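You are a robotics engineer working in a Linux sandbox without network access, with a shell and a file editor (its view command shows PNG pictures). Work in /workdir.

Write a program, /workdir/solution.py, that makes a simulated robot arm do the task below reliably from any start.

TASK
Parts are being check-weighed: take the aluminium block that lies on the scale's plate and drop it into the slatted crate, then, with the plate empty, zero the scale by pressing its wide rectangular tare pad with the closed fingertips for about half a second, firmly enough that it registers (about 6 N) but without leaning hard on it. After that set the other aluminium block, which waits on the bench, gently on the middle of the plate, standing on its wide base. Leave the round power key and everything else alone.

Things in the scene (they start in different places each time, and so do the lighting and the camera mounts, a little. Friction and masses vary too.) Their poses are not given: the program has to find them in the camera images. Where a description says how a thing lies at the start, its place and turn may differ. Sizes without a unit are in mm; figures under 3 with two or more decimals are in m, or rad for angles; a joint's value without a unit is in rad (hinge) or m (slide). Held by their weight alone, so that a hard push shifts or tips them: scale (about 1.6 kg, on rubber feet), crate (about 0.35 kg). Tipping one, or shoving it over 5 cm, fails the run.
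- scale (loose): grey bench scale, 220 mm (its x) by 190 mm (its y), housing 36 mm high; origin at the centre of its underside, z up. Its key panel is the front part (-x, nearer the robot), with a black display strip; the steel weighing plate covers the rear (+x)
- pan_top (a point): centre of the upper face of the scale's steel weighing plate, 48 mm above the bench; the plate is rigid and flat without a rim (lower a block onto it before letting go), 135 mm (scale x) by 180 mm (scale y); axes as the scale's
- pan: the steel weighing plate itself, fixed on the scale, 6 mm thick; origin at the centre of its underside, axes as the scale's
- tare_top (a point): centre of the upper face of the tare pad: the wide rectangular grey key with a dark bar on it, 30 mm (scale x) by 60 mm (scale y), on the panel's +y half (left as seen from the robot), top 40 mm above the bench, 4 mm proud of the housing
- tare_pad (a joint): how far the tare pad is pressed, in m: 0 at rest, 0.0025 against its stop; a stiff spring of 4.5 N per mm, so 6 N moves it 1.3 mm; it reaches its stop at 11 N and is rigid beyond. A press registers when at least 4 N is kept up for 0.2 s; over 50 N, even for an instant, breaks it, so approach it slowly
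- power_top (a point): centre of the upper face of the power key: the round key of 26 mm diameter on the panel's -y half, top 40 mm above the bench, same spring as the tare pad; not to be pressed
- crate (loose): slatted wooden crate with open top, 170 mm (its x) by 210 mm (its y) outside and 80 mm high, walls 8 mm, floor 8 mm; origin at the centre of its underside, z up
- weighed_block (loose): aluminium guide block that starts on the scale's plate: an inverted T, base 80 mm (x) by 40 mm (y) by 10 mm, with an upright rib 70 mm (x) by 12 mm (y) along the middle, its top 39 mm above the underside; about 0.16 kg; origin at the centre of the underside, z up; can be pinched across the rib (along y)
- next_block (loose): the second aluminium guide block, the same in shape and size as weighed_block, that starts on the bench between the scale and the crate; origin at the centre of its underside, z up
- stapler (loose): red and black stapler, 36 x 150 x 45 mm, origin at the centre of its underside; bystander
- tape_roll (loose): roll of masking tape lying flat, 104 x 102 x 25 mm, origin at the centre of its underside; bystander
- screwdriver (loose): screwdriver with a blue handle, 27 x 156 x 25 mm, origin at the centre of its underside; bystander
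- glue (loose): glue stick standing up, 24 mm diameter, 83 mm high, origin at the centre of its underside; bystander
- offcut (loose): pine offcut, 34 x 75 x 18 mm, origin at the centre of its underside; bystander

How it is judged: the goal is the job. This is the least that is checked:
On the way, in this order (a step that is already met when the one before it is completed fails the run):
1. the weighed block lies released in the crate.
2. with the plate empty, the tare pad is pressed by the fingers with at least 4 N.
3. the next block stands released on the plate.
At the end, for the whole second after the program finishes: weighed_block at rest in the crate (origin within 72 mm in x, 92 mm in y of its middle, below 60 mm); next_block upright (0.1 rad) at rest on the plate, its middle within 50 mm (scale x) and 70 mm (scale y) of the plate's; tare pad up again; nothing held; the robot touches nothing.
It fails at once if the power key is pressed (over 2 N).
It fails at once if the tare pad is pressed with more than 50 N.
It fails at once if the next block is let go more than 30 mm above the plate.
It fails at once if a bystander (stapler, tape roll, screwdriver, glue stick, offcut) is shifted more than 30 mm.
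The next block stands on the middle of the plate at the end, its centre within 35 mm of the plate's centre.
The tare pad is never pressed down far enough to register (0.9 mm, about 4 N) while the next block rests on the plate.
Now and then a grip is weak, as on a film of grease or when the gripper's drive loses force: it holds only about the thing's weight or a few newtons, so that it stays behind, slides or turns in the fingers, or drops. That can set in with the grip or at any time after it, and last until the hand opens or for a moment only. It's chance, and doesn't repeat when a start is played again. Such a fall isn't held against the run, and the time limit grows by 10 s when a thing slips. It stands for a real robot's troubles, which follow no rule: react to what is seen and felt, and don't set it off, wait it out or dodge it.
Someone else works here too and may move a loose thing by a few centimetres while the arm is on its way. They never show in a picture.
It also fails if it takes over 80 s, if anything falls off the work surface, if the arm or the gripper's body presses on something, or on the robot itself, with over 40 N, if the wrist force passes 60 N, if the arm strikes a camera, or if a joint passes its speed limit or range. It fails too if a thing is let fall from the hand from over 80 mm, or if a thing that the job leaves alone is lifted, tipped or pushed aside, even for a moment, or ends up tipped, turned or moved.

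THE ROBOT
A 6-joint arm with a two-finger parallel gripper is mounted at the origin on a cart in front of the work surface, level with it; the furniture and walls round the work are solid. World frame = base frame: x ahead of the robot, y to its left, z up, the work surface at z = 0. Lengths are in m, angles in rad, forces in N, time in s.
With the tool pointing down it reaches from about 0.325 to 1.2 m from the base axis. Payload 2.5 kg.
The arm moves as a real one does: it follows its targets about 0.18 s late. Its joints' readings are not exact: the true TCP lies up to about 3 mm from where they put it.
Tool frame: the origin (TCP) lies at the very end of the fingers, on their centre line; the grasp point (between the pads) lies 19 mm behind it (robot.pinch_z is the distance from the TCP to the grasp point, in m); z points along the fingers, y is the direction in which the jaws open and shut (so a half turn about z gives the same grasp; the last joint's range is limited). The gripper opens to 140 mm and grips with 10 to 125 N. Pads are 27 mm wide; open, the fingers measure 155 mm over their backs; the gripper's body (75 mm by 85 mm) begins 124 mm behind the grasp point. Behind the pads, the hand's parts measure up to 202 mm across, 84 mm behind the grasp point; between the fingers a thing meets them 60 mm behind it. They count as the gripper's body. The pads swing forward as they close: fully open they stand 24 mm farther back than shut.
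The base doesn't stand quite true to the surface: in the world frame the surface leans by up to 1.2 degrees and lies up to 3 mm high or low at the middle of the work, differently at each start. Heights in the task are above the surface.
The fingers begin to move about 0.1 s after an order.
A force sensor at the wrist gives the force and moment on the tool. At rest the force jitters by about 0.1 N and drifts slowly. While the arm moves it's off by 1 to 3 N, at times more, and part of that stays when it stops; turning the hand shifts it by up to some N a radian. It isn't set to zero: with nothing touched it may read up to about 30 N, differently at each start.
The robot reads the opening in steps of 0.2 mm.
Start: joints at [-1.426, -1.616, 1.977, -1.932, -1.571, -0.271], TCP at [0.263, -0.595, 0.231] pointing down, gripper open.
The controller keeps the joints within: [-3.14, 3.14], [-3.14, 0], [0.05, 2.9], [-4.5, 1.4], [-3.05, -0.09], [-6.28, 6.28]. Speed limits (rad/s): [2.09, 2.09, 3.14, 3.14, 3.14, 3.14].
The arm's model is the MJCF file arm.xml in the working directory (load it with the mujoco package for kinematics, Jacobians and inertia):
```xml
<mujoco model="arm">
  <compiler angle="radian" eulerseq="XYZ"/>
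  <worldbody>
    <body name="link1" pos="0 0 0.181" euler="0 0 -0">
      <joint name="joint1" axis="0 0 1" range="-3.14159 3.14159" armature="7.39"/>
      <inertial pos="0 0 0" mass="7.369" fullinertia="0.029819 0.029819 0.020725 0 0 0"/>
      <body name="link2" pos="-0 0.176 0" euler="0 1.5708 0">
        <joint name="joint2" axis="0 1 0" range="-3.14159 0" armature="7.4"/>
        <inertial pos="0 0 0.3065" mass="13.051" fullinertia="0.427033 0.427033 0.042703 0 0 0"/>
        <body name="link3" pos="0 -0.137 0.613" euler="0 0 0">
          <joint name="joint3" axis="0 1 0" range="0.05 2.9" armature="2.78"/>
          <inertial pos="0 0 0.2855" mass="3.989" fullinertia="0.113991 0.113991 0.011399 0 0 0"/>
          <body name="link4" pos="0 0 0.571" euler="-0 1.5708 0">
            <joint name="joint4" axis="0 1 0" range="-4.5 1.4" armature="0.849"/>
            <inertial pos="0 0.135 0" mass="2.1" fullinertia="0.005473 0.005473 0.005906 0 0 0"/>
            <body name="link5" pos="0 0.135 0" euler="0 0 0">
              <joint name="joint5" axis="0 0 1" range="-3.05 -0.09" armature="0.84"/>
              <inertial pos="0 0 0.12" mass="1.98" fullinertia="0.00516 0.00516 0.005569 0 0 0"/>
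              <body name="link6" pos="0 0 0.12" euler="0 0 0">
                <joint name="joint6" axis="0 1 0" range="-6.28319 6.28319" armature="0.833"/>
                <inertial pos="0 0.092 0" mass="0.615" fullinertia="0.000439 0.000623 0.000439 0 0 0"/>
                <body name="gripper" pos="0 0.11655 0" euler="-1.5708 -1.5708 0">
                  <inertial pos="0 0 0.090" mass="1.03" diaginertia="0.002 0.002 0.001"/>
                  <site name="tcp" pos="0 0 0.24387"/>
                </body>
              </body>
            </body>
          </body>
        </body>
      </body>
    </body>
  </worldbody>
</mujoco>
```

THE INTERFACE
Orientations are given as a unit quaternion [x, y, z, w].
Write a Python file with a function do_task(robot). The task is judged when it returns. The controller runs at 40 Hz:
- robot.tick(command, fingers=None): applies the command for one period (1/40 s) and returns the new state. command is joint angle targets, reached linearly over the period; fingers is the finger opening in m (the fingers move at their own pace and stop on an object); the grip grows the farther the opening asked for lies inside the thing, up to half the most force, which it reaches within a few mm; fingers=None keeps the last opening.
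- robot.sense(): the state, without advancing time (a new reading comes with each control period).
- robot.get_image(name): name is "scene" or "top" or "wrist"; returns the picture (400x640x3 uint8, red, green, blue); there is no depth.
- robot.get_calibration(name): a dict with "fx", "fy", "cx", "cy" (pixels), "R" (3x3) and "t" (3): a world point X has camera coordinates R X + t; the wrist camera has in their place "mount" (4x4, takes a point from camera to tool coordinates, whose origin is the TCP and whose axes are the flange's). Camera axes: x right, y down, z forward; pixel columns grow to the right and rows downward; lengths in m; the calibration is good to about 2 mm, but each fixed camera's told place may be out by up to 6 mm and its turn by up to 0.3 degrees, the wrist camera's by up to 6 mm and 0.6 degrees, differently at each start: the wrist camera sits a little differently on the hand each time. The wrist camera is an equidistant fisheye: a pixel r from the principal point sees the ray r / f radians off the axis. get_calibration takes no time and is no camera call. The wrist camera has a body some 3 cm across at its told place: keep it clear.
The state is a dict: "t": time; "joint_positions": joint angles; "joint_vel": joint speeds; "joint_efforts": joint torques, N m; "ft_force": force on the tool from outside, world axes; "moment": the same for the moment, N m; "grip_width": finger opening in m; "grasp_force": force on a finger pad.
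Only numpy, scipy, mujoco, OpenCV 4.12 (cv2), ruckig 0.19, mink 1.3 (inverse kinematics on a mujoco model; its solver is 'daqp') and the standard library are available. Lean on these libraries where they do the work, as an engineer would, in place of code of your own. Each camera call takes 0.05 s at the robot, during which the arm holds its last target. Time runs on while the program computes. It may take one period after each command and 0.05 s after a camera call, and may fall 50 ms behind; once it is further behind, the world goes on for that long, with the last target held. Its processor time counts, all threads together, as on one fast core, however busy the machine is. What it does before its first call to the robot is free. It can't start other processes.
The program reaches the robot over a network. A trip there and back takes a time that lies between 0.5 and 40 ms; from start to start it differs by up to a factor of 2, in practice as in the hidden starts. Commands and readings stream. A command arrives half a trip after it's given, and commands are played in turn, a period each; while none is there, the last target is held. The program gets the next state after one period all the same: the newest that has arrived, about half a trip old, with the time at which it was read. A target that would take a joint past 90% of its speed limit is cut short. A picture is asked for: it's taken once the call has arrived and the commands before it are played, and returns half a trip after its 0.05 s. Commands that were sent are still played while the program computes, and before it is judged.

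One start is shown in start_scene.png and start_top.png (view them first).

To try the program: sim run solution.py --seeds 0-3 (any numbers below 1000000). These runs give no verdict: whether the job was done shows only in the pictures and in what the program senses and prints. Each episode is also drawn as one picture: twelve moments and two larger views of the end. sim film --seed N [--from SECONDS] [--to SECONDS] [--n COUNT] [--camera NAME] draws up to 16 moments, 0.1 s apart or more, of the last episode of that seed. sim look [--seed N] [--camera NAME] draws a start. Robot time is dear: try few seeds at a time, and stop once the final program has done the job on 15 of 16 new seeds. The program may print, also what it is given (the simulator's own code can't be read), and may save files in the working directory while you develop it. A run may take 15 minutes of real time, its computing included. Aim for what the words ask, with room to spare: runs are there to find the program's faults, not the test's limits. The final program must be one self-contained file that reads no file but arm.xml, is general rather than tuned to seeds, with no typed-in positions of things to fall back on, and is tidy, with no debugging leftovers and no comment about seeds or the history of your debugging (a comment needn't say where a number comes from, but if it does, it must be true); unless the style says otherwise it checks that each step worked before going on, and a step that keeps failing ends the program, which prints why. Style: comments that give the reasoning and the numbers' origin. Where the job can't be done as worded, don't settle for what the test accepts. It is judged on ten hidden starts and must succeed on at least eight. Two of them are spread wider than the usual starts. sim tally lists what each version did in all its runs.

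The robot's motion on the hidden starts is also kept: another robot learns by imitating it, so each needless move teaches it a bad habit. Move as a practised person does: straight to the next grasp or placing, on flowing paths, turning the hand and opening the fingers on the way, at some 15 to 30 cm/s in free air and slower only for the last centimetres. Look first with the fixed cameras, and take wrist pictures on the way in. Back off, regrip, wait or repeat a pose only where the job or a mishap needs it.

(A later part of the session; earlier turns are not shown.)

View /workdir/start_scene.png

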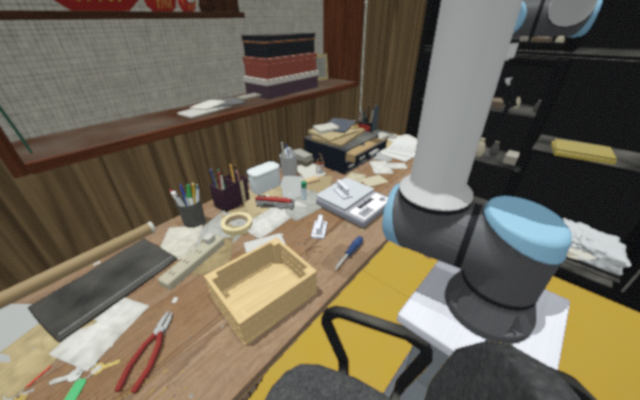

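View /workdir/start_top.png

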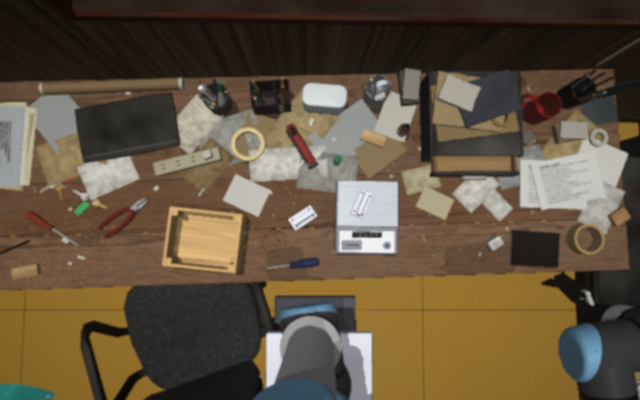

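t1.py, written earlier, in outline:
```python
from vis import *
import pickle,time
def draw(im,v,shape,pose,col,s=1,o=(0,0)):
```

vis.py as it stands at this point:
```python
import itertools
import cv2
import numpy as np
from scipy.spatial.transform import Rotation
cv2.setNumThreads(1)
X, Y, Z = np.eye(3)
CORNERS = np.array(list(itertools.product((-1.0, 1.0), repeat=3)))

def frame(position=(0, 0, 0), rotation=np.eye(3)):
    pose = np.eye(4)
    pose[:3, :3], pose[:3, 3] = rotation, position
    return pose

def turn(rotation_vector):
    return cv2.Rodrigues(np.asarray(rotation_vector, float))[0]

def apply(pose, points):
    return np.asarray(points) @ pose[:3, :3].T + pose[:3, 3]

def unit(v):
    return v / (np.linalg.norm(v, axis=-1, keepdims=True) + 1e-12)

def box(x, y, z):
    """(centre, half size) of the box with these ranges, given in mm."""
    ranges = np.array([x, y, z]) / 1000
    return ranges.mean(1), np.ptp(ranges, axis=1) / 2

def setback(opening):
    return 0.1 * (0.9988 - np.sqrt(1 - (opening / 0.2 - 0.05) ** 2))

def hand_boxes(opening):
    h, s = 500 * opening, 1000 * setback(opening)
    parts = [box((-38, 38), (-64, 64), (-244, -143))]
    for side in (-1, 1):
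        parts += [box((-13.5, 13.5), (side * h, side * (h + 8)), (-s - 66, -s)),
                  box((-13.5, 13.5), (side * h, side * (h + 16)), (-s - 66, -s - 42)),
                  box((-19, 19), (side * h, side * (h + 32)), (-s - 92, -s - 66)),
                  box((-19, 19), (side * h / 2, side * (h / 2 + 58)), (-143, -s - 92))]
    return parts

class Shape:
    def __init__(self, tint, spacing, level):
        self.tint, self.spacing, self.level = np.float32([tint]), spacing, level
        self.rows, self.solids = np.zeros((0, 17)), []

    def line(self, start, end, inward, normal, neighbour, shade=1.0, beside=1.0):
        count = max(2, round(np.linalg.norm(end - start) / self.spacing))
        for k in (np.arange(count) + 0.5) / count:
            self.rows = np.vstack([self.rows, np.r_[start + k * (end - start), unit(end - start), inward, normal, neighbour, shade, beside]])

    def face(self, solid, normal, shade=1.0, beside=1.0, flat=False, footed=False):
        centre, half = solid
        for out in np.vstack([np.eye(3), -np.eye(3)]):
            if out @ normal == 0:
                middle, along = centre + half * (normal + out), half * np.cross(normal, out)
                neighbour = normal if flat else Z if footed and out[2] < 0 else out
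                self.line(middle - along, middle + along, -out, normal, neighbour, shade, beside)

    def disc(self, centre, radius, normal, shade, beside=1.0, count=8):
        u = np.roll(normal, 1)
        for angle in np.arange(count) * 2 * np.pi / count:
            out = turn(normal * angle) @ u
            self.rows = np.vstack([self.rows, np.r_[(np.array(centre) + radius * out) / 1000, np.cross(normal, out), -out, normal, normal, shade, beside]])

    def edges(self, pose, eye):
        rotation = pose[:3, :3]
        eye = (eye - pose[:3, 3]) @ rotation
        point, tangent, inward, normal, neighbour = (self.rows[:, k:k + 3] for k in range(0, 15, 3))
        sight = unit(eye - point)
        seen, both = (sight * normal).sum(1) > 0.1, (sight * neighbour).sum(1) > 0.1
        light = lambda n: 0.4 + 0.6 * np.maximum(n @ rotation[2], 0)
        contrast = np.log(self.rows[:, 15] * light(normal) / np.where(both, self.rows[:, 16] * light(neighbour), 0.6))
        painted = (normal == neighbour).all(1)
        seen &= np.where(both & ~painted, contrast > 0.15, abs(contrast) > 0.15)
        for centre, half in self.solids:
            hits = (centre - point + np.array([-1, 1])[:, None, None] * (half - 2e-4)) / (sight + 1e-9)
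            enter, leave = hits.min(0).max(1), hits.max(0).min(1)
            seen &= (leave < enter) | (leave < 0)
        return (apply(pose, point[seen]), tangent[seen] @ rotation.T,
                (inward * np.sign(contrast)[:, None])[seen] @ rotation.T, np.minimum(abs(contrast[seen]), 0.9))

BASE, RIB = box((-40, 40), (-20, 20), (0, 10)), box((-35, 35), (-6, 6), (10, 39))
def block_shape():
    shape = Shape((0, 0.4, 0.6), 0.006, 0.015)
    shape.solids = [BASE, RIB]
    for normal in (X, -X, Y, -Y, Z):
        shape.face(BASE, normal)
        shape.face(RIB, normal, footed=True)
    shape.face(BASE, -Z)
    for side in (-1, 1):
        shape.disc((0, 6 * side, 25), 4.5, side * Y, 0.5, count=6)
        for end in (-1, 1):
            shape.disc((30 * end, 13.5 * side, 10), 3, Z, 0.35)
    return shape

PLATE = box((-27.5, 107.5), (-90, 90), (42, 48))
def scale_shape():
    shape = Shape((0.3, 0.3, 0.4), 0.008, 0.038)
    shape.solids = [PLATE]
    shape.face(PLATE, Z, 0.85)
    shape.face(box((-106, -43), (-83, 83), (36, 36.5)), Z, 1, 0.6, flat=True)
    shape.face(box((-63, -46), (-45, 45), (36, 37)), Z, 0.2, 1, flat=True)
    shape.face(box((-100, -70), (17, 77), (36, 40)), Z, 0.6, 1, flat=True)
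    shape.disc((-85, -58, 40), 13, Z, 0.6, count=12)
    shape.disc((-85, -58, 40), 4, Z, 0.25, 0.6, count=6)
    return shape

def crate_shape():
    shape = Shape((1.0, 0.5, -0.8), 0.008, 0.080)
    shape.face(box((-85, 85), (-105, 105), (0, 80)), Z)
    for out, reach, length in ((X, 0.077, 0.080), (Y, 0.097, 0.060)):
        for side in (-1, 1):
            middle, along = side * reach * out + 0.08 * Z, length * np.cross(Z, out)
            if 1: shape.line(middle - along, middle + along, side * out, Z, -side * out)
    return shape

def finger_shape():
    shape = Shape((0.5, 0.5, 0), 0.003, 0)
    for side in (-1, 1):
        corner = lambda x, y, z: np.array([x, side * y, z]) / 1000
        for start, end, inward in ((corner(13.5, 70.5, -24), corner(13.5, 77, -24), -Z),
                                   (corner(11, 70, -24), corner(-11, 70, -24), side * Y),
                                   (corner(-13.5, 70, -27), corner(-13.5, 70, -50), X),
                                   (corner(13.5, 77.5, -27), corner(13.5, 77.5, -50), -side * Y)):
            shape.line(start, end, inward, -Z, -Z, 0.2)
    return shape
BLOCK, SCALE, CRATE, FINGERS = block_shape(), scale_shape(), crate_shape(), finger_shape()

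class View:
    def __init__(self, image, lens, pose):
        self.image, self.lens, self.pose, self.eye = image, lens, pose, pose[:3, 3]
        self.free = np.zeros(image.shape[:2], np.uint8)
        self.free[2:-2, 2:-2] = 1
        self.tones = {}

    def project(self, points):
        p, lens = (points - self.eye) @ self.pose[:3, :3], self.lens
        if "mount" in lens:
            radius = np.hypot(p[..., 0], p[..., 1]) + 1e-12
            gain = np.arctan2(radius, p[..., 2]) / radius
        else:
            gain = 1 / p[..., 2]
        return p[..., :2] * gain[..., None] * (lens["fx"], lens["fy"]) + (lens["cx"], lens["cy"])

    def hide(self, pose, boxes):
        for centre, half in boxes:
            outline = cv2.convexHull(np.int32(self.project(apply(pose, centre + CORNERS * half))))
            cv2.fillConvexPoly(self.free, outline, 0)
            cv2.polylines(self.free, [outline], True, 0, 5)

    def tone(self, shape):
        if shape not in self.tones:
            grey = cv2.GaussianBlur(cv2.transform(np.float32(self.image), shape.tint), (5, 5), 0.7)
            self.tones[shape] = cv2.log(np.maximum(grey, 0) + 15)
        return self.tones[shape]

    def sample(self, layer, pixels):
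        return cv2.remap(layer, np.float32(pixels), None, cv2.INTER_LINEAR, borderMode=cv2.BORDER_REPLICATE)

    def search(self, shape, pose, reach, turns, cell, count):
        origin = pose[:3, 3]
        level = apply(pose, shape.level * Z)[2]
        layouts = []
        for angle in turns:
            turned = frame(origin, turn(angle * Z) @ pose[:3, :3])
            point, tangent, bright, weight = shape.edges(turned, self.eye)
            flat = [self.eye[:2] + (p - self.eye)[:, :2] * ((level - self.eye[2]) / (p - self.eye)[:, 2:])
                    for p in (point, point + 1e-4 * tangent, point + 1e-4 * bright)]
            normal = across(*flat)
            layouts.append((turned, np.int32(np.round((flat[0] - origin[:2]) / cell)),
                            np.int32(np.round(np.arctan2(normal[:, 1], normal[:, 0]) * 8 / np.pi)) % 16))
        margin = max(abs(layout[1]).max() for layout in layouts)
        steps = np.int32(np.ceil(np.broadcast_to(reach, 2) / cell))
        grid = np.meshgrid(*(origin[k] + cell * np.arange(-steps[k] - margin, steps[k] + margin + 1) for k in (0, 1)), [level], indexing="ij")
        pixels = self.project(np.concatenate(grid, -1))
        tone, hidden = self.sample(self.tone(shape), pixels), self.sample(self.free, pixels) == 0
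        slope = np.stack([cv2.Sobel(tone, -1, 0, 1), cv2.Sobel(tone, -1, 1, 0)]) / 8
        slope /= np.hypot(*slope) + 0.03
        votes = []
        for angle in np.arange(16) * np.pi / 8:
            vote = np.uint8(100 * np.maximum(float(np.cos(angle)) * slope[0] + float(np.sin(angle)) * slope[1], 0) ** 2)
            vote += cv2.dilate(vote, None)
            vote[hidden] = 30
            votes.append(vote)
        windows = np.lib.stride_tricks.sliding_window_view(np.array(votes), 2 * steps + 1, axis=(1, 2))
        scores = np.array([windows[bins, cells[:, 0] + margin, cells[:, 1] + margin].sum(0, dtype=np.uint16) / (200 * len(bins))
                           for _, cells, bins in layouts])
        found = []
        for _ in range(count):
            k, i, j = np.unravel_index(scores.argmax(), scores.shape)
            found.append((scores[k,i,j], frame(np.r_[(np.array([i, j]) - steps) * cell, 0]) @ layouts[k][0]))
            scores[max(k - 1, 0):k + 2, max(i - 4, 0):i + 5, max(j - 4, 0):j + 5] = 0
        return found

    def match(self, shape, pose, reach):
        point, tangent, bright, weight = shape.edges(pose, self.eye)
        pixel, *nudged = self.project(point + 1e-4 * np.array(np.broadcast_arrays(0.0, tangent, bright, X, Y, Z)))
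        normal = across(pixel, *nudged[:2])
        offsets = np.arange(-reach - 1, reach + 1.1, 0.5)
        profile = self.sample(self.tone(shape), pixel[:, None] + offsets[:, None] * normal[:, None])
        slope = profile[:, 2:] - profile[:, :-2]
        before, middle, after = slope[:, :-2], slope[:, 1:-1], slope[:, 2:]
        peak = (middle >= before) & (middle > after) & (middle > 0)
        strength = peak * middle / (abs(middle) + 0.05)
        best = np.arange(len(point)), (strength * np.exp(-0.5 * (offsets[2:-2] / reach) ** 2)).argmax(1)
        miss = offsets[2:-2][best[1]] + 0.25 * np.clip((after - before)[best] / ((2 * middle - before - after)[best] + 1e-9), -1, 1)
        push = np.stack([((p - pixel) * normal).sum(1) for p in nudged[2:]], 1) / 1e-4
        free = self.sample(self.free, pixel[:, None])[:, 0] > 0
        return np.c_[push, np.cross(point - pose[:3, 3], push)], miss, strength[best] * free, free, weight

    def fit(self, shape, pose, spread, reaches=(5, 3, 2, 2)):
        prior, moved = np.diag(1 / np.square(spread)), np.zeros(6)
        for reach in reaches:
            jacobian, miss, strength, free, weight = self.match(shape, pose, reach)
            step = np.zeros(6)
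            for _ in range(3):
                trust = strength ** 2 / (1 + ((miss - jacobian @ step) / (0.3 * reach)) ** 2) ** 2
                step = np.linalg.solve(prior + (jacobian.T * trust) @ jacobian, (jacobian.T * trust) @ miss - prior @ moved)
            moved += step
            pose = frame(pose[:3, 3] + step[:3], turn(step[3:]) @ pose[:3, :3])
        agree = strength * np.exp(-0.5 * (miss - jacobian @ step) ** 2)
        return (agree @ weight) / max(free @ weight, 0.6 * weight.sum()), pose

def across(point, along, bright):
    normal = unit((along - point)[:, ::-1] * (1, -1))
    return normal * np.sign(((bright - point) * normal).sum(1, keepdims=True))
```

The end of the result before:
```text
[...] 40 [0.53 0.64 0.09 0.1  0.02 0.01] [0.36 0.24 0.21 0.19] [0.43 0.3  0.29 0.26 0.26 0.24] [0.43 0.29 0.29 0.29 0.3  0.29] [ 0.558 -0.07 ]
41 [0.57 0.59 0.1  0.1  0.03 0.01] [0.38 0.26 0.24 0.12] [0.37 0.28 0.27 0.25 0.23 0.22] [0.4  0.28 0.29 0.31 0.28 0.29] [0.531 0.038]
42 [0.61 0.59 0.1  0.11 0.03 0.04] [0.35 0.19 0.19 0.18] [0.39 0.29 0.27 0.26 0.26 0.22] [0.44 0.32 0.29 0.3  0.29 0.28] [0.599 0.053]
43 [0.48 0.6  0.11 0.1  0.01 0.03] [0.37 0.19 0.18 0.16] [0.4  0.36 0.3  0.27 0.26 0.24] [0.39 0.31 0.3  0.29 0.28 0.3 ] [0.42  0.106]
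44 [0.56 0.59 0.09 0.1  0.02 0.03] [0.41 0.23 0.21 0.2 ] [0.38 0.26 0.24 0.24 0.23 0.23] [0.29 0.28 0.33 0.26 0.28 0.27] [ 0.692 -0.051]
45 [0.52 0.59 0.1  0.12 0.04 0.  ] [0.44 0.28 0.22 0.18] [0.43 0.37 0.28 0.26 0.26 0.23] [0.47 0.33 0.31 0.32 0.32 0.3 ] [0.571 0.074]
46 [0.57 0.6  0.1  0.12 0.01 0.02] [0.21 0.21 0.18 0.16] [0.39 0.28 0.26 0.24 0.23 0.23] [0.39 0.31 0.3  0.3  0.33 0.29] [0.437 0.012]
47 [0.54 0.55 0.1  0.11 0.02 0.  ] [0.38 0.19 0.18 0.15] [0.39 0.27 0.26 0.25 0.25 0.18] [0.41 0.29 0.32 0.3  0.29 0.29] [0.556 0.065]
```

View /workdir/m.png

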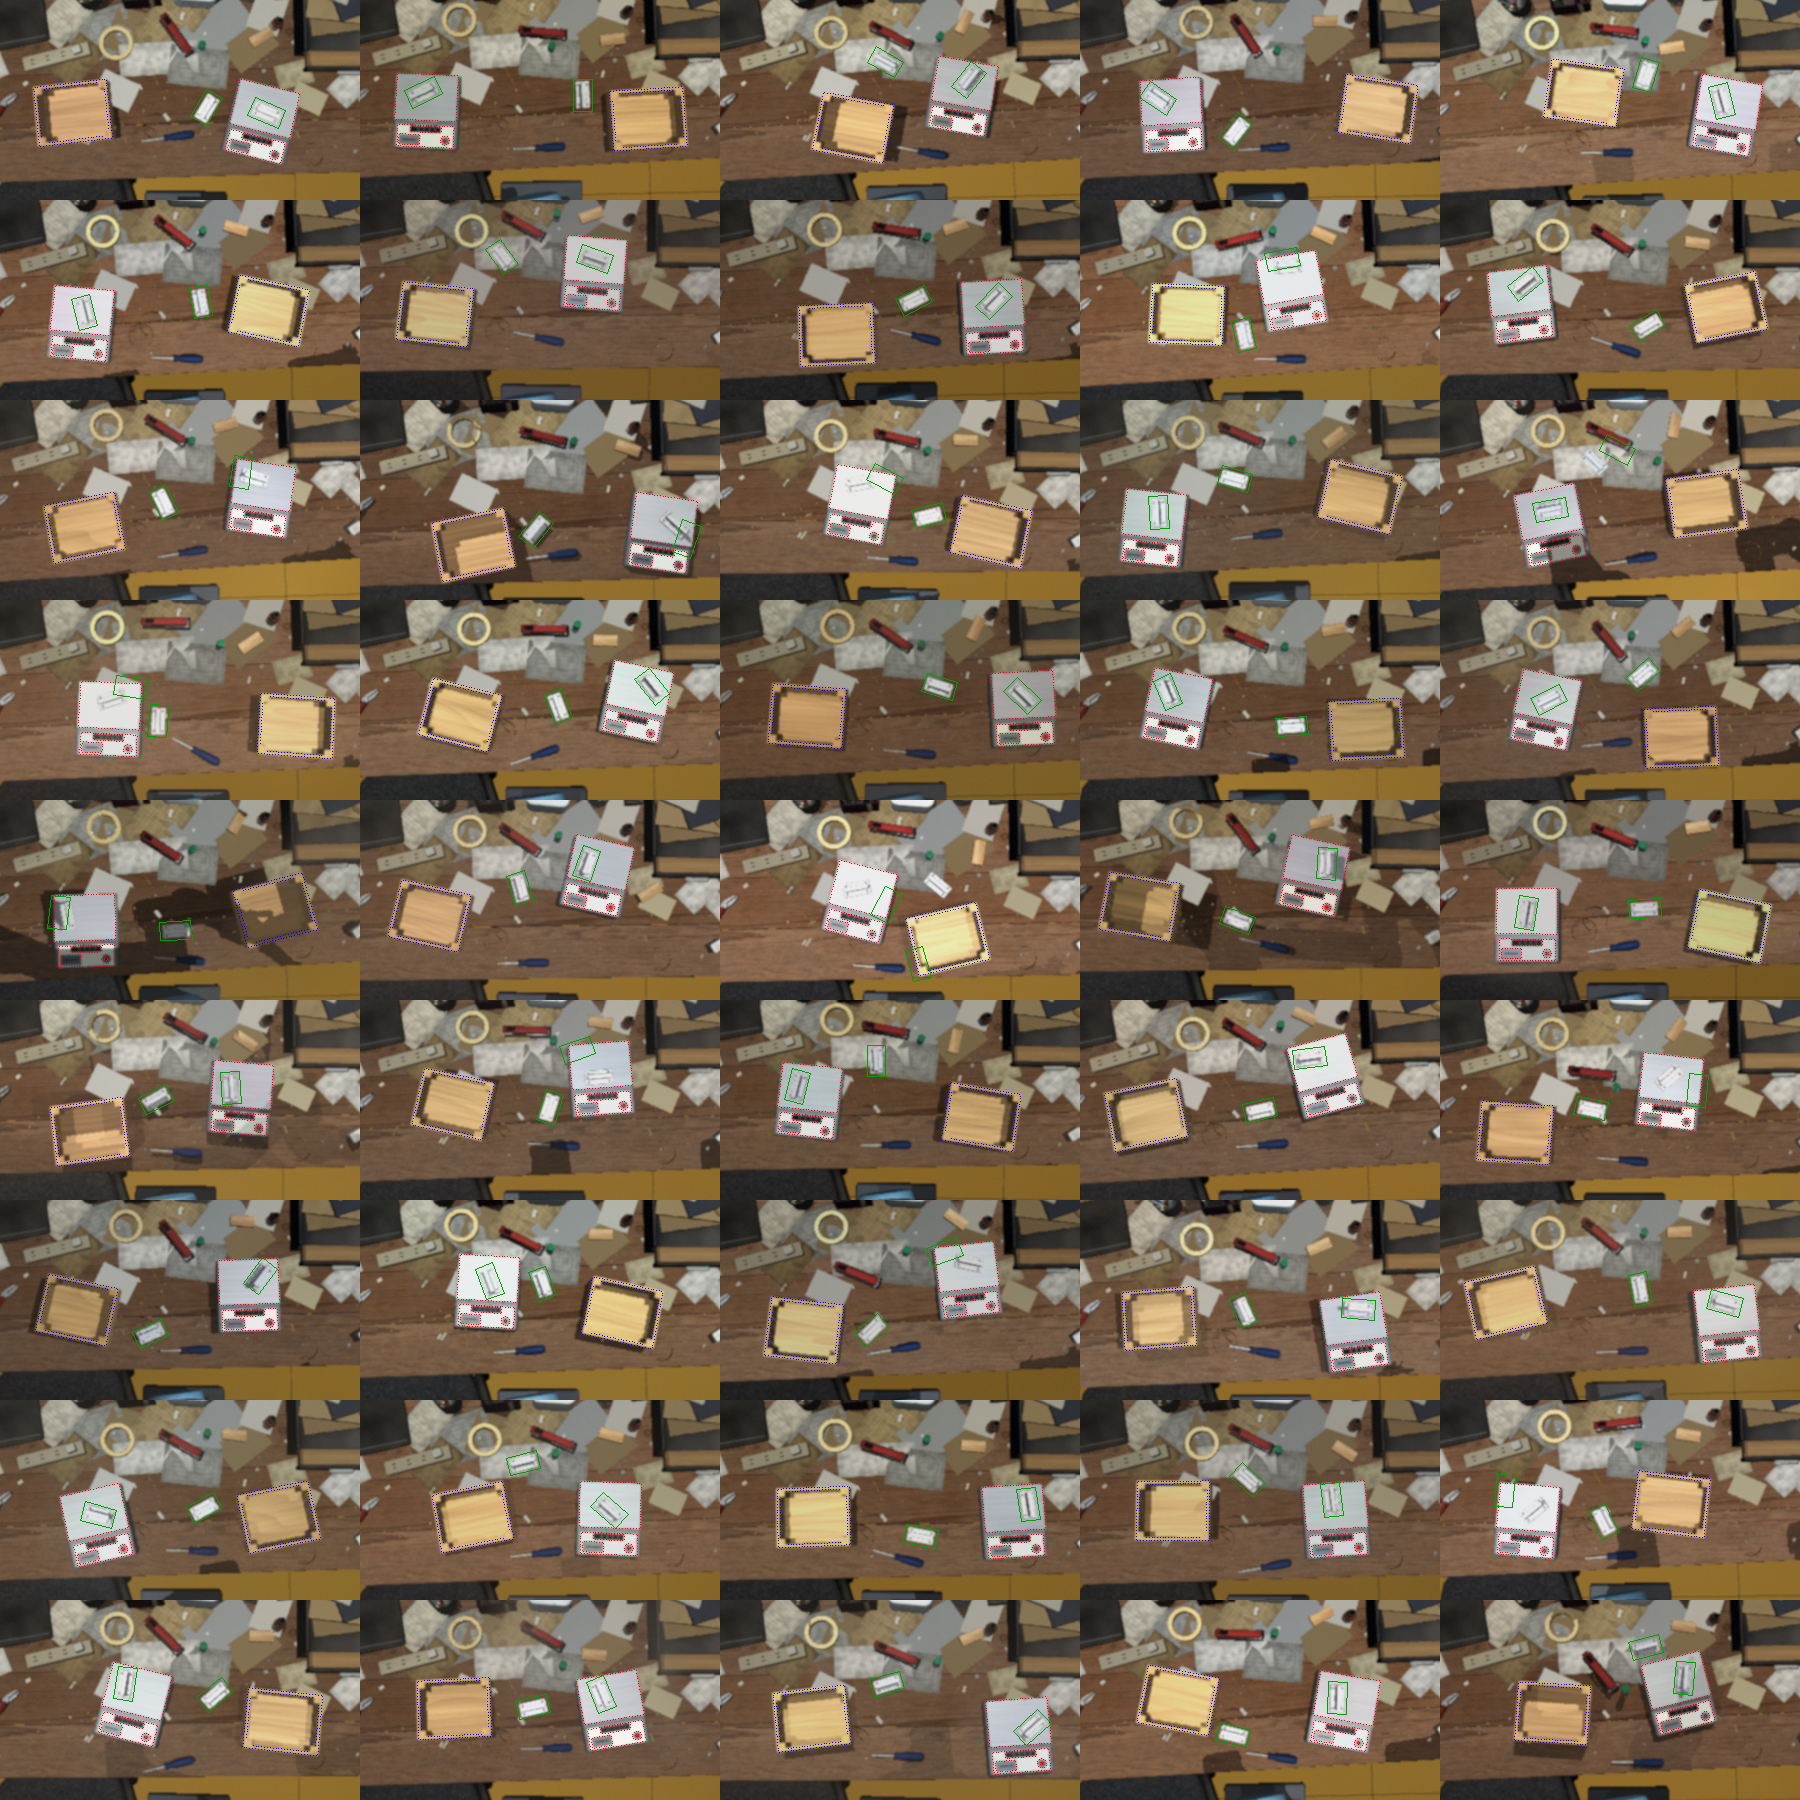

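```bash
cd /workdir; cat > t2.py <<'E'
from t1 import *
R=pickle.load(open('fine.pkl','rb')); ims=[]; res=[]
sp=(.02,.02,1e-4,1e-4,1e-4,.2); T=np.arange(18)*np.pi/18
def pale(v,pose):
    pts=apply(pose,[[x,y,.01] for x in (-.03,-.015,0,.015,.03) for y in (-.012,0,.012)])
    c=np.float32(v.sample(v.image,v.project(pts)[None]))[0]
    return np.mean((c.min(1)+5)/(c.max(1)+5)), np.median(c[:,2])
for k,((im,c),(s,cr,_,_)) in enumerate(zip(L,R)):
    v=View(im,c,np.linalg.inv(frame(c['t'],c['R'])))
    v.hide(s,[PLATE]); v.free=cv2.erode(1-v.free,np.ones((9,9),np.uint8))
    W=find(v,BLOCK,s@frame((.04,0,.048)),(.05,.07),T,.002,4,sp)
    v=View(im,c,np.linalg.inv(frame(c['t'],c['R'])))
    v.hide(s,[box((-110,110),(-95,95),(0,36))]); v.hide(cr,[box((-85,85),(-105,105),(0,80))])
    lo,hi=sorted((s[1,3],cr[1,3]))
    N=find(v,BLOCK,frame((.58,(lo+hi)/2,0)),(.22,(hi-lo)/2-.05),T,.0025,12,sp)
    N=sorted([(n[0]*pale(v,n[1])[0]**2,n[1]) for n in N],key=lambda n:-n[0])
    print(k,np.round([w[0] for w in W],2),np.round([w[2] for w in W],2),np.round([w[0] for w in N[:5]],2),[round(np.linalg.norm(n[1][:2,3]-N[0][1][:2,3]),2).item() for n in N[:5]],(np.linalg.inv(s)@W[0][1])[:2,3])
    o=im[110:310,140:500,::-1].copy()
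    for b in (W[0][1],N[0][1]):
        cv2.polylines(o,[np.int32(v.project(apply(b,[[-.048,-.028,.01],[.048,-.028,.01],[.048,.028,.01],[-.048,.028,.01]]))-(139.5,109.5))],True,(0,160,0))
    ims.append(o); res.append((s,cr,W[0][1],N[0][1]))
pickle.dump(res,open('fine2.pkl','wb'))
cv2.imwrite('m.png',np.vstack([np.hstack(ims[i:i+5]) for i in range(0,45,5)]))
E
sed -i 's/vote\[hidden\] = 30/vote[hidden] = 15/' vis.py; python3 t2.py
```

View /workdir/m.png

```text
0 [0.37 0.2  0.04 0.03] [0.16 0.11 0.1  0.1 ] [0.4  0.25 0.25 0.24 0.24] [0.0, 0.02, 0.01, 0.0, 0.01] [ 0.029 -0.007]
1 [0.37 0.26 0.25 0.22] [0.19 0.14 0.16 0.13] [0.37 0.37 0.32 0.25 0.24] [0.0, 0.0, 0.0, 0.01, 0.01] [0.054 0.008]
2 [0.37 0.25 0.17 0.13] [0.19 0.16 0.16 0.14] [0.37 0.25 0.23 0.22 0.21] [0.0, 0.0, 0.06, 0.06, 0.06] [ 0.051 -0.009]
3 [0.38 0.3  0.25 0.22] [0.19 0.16 0.15 0.14] [0.29 0.22 0.21 0.19 0.19] [0.0, 0.01, 0.01, 0.01, 0.01] [0.05  0.036]
4 [0.34 0.34 0.21 0.17] [0.16 0.12 0.13 0.12] [0.36 0.25 0.23 0.22 0.22] [0.0, 0.02, 0.01, 0.01, 0.01] [0.038 0.023]
5 [0.32 0.2  0.2  0.14] [0.16 0.12 0.11 0.12] [0.36 0.25 0.24 0.23 0.23] [0.0, 0.01, 0.02, 0.01, 0.01] [ 0.035 -0.009]
6 [0.33 0.2  0.19 0.09] [0.17 0.13 0.12 0.11] [0.34 0.15 0.14 0.14 0.13] [0.0, 0.16, 0.15, 0.12, 0.16] [0.041 0.003]
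7 [0.39 0.26 0.24 0.23] [0.21 0.15 0.16 0.15] [0.36 0.24 0.23 0.23 0.22] [0.0, 0.01, 0.01, 0.01, 0.01] [ 0.047 -0.003]
8 [0.25 0.22 0.17 0.15] [0.14 0.13 0.14 0.13] [0.37 0.35 0.25 0.24 0.22] [0.0, 0.0, 0.01, 0.02, 0.01] [ 0.076 -0.002]
9 [0.37 0.36 0.27 0.26] [0.17 0.2  0.15 0.15] [0.4  0.37 0.26 0.26 0.24] [0.0, 0.0, 0.01, 0.01, 0.01] [ 0.056 -0.022]
10 [0.33 0.22 0.21 0.1 ] [0.14 0.13 0.12 0.12] [0.34 0.25 0.23 0.23 0.23] [0.0, 0.0, 0.0, 0.02, 0.02] [0.057 0.029]
11 [0.36 0.3  0.23 0.21] [0.18 0.18 0.16 0.15] [0.41 0.25 0.24 0.24 0.23] [0.0, 0.02, 0.01, 0.01, 0.01] [ 0.031 -0.028]
12 [0.27 0.06 0.03 0.03] [0.1  0.1  0.1  0.11] [0.26 0.23 0.21 0.21 0.21] [0.0, 0.01, 0.0, 0.0, 0.01] [0.064 0.014]
13 [0.4  0.27 0.22 0.15] [0.2  0.15 0.15 0.13] [0.32 0.25 0.22 0.21 0.21] [0.0, 0.01, 0.01, 0.02, 0.0] [ 0.047 -0.014]
14 [0.38 0.2  0.18 0.15] [0.18 0.12 0.13 0.12] [0.22 0.2  0.16 0.16 0.16] [0.0, 0.01, 0.02, 0.01, 0.03] [ 0.045 -0.008]
15 [0.27 0.16 0.12 0.1 ] [0.11 0.09 0.1  0.09] [0.4  0.39 0.24 0.23 0.23] [0.0, 0.0, 0.01, 0.01, 0.0] [ 0.061 -0.003]
16 [0.36 0.22 0.21 0.2 ] [0.22 0.16 0.15 0.14] [0.41 0.26 0.25 0.24 0.23] [0.0, 0.02, 0.01, 0.02, 0.01] [ 0.052 -0.032]
17 [0.4  0.28 0.27 0.25] [0.23 0.17 0.17 0.18] [0.39 0.26 0.25 0.25 0.24] [0.0, 0.01, 0.02, 0.01, 0.02] [0.036 0.006]
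18 [0.4  0.25 0.25 0.25] [0.2  0.15 0.15 0.15] [0.34 0.32 0.28 0.22 0.22] [0.0, 0.0, 0.01, 0.01, 0.01] [0.043 0.034]
19 [0.36 0.22 0.22 0.18] [0.16 0.1  0.11 0.11] [0.4  0.29 0.26 0.25 0.24] [0.0, 0.01, 0.01, 0.01, 0.01] [ 0.032 -0.006]
20 [0.33 0.24 0.21 0.2 ] [0.2  0.17 0.17 0.16] [0.38 0.24 0.24 0.21 0.2 ] [0.0, 0.02, 0.0, 0.01, 0.0] [0.045 0.052]
21 [0.37 0.37 0.25 0.17] [0.17 0.2  0.15 0.16] [0.44 0.34 0.3  0.28 0.24] [0.0, 0.0, 0.01, 0.01, 0.01] [0.026 0.041]
22 [0.24 0.05 0.01 0.01] [0.08 0.08 0.08 0.09] [0.22 0.2  0.17 0.14 0.12] [0.0, 0.01, 0.02, 0.02, 0.04] [0.037 0.019]
23 [0.4  0.29 0.28 0.27] [0.23 0.17 0.16 0.17] [0.4  0.26 0.26 0.25 0.24] [0.0, 0.02, 0.01, 0.01, 0.01] [ 0.042 -0.03 ]
24 [0.33 0.33 0.24 0.24] [0.15 0.18 0.13 0.14] [0.39 0.23 0.23 0.22 0.2 ] [0.0, 0.02, 0.01, 0.01, 0.01] [ 0.034 -0.001]
25 [0.35 0.28 0.23 0.21] [0.18 0.15 0.12 0.13] [0.41 0.26 0.26 0.24 0.23] [0.0, 0.01, 0.02, 0.02, 0.0] [0.028 0.035]
26 [0.33 0.06 0.05 0.04] [0.12 0.1  0.1  0.1 ] [0.3  0.28 0.23 0.22 0.22] [0.0, 0.0, 0.01, 0.0, 0.01] [0.003 0.009]
27 [0.35 0.35 0.34 0.12] [0.13 0.17 0.13 0.12] [0.36 0.28 0.22 0.21 0.2 ] [0.0, 0.01, 0.09, 0.08, 0.01] [0.038 0.036]
28 [0.34 0.23 0.14 0.12] [0.18 0.14 0.14 0.15] [0.37 0.24 0.24 0.24 0.22] [0.0, 0.01, 0.01, 0.02, 0.01] [0.062 0.033]
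29 [0.32 0.08 0.06 0.01] [0.12 0.1  0.12 0.1 ] [0.32 0.22 0.22 0.22 0.22] [0.0, 0.0, 0.0, 0.01, 0.02] [0.04  0.007]
30 [0.31 0.24 0.2  0.14] [0.18 0.15 0.15 0.15] [0.38 0.36 0.24 0.23 0.21] [0.0, 0.0, 0.02, 0.01, 0.01] [ 0.054 -0.034]
31 [0.29 0.18 0.12 0.04] [0.16 0.11 0.11 0.1 ] [0.42 0.28 0.26 0.24 0.22] [0.0, 0.01, 0.01, 0.01, 0.01] [ 0.03  -0.005]
32 [0.3  0.05 0.05 0.04] [0.14 0.12 0.12 0.13] [0.35 0.24 0.23 0.23 0.21] [0.0, 0.01, 0.01, 0.01, 0.01] [ 0.05  -0.008]
33 [0.35 0.24 0.16 0.14] [0.18 0.14 0.15 0.14] [0.37 0.32 0.3  0.25 0.22] [0.0, 0.0, 0.02, 0.01, 0.01] [ 0.066 -0.018]
34 [0.29 0.13 0.12 0.1 ] [0.16 0.13 0.14 0.14] [0.42 0.27 0.25 0.23 0.23] [0.0, 0.01, 0.02, 0.0, 0.0] [0.061 0.004]
35 [0.33 0.2  0.19 0.16] [0.18 0.12 0.13 0.13] [0.28 0.24 0.22 0.22 0.22] [0.0, 0.18, 0.01, 0.01, 0.01] [ 0.028 -0.012]
36 [0.34 0.21 0.1  0.08] [0.19 0.12 0.12 0.12] [0.38 0.29 0.29 0.27 0.23] [0.0, 0.01, 0.02, 0.02, 0.04] [0.023 0.004]
37 [0.4  0.25 0.25 0.15] [0.23 0.18 0.17 0.17] [0.36 0.23 0.21 0.21 0.2 ] [0.0, 0.01, 0.01, 0.01, 0.0] [ 0.048 -0.04 ]
38 [0.32 0.18 0.18 0.16] [0.17 0.14 0.14 0.14] [0.4  0.27 0.24 0.21 0.2 ] [0.0, 0.0, 0.01, 0.0, 0.09] [0.057 0.009]
39 [0.28 0.18 0.05 0.05] [0.12 0.1  0.1  0.1 ] [0.35 0.26 0.25 0.24 0.22] [0.0, 0.01, 0.01, 0.01, 0.01] [ 0.033 -0.018]
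40 [0.36 0.25 0.22 0.21] [0.19 0.13 0.13 0.14] [0.41 0.27 0.25 0.25 0.24] [0.0, 0.01, 0.02, 0.01, 0.01] [0.052 0.038]
41 [0.38 0.22 0.17 0.13] [0.17 0.12 0.13 0.13] [0.36 0.24 0.24 0.23 0.23] [0.0, 0.01, 0.02, 0.01, 0.0] [0.051 0.026]
42 [0.35 0.26 0.25 0.17] [0.18 0.14 0.14 0.14] [0.39 0.26 0.26 0.25 0.25] [0.0, 0.02, 0.0, 0.01, 0.0] [ 0.021 -0.036]
43 [0.37 0.25 0.22 0.22] [0.21 0.13 0.15 0.14] [0.39 0.35 0.26 0.24 0.24] [0.0, 0.0, 0.0, 0.01, 0.01] [0.035 0.029]
44 [0.41 0.29 0.26 0.26] [0.25 0.18 0.16 0.16] [0.36 0.25 0.16 0.16 0.16] [0.0, 0.01, 0.21, 0.21, 0.14] [ 0.039 -0.025]
45 [0.44 0.28 0.28 0.25] [0.24 0.18 0.2  0.16] [0.41 0.37 0.35 0.27 0.27] [0.0, 0.0, 0.0, 0.01, 0.02] [0.031 0.005]
46 [0.31 0.09 0.05 0.02] [0.16 0.14 0.13 0.13] [0.38 0.24 0.23 0.21 0.21] [0.0, 0.01, 0.01, 0.01, 0.23] [0.039 0.015]
47 [0.38 0.24 0.24 0.23] [0.21 0.14 0.14 0.15] [0.38 0.24 0.23 0.23 0.23] [0.0, 0.01, 0.01, 0.01, 0.02] [ 0.032 -0.035]
```

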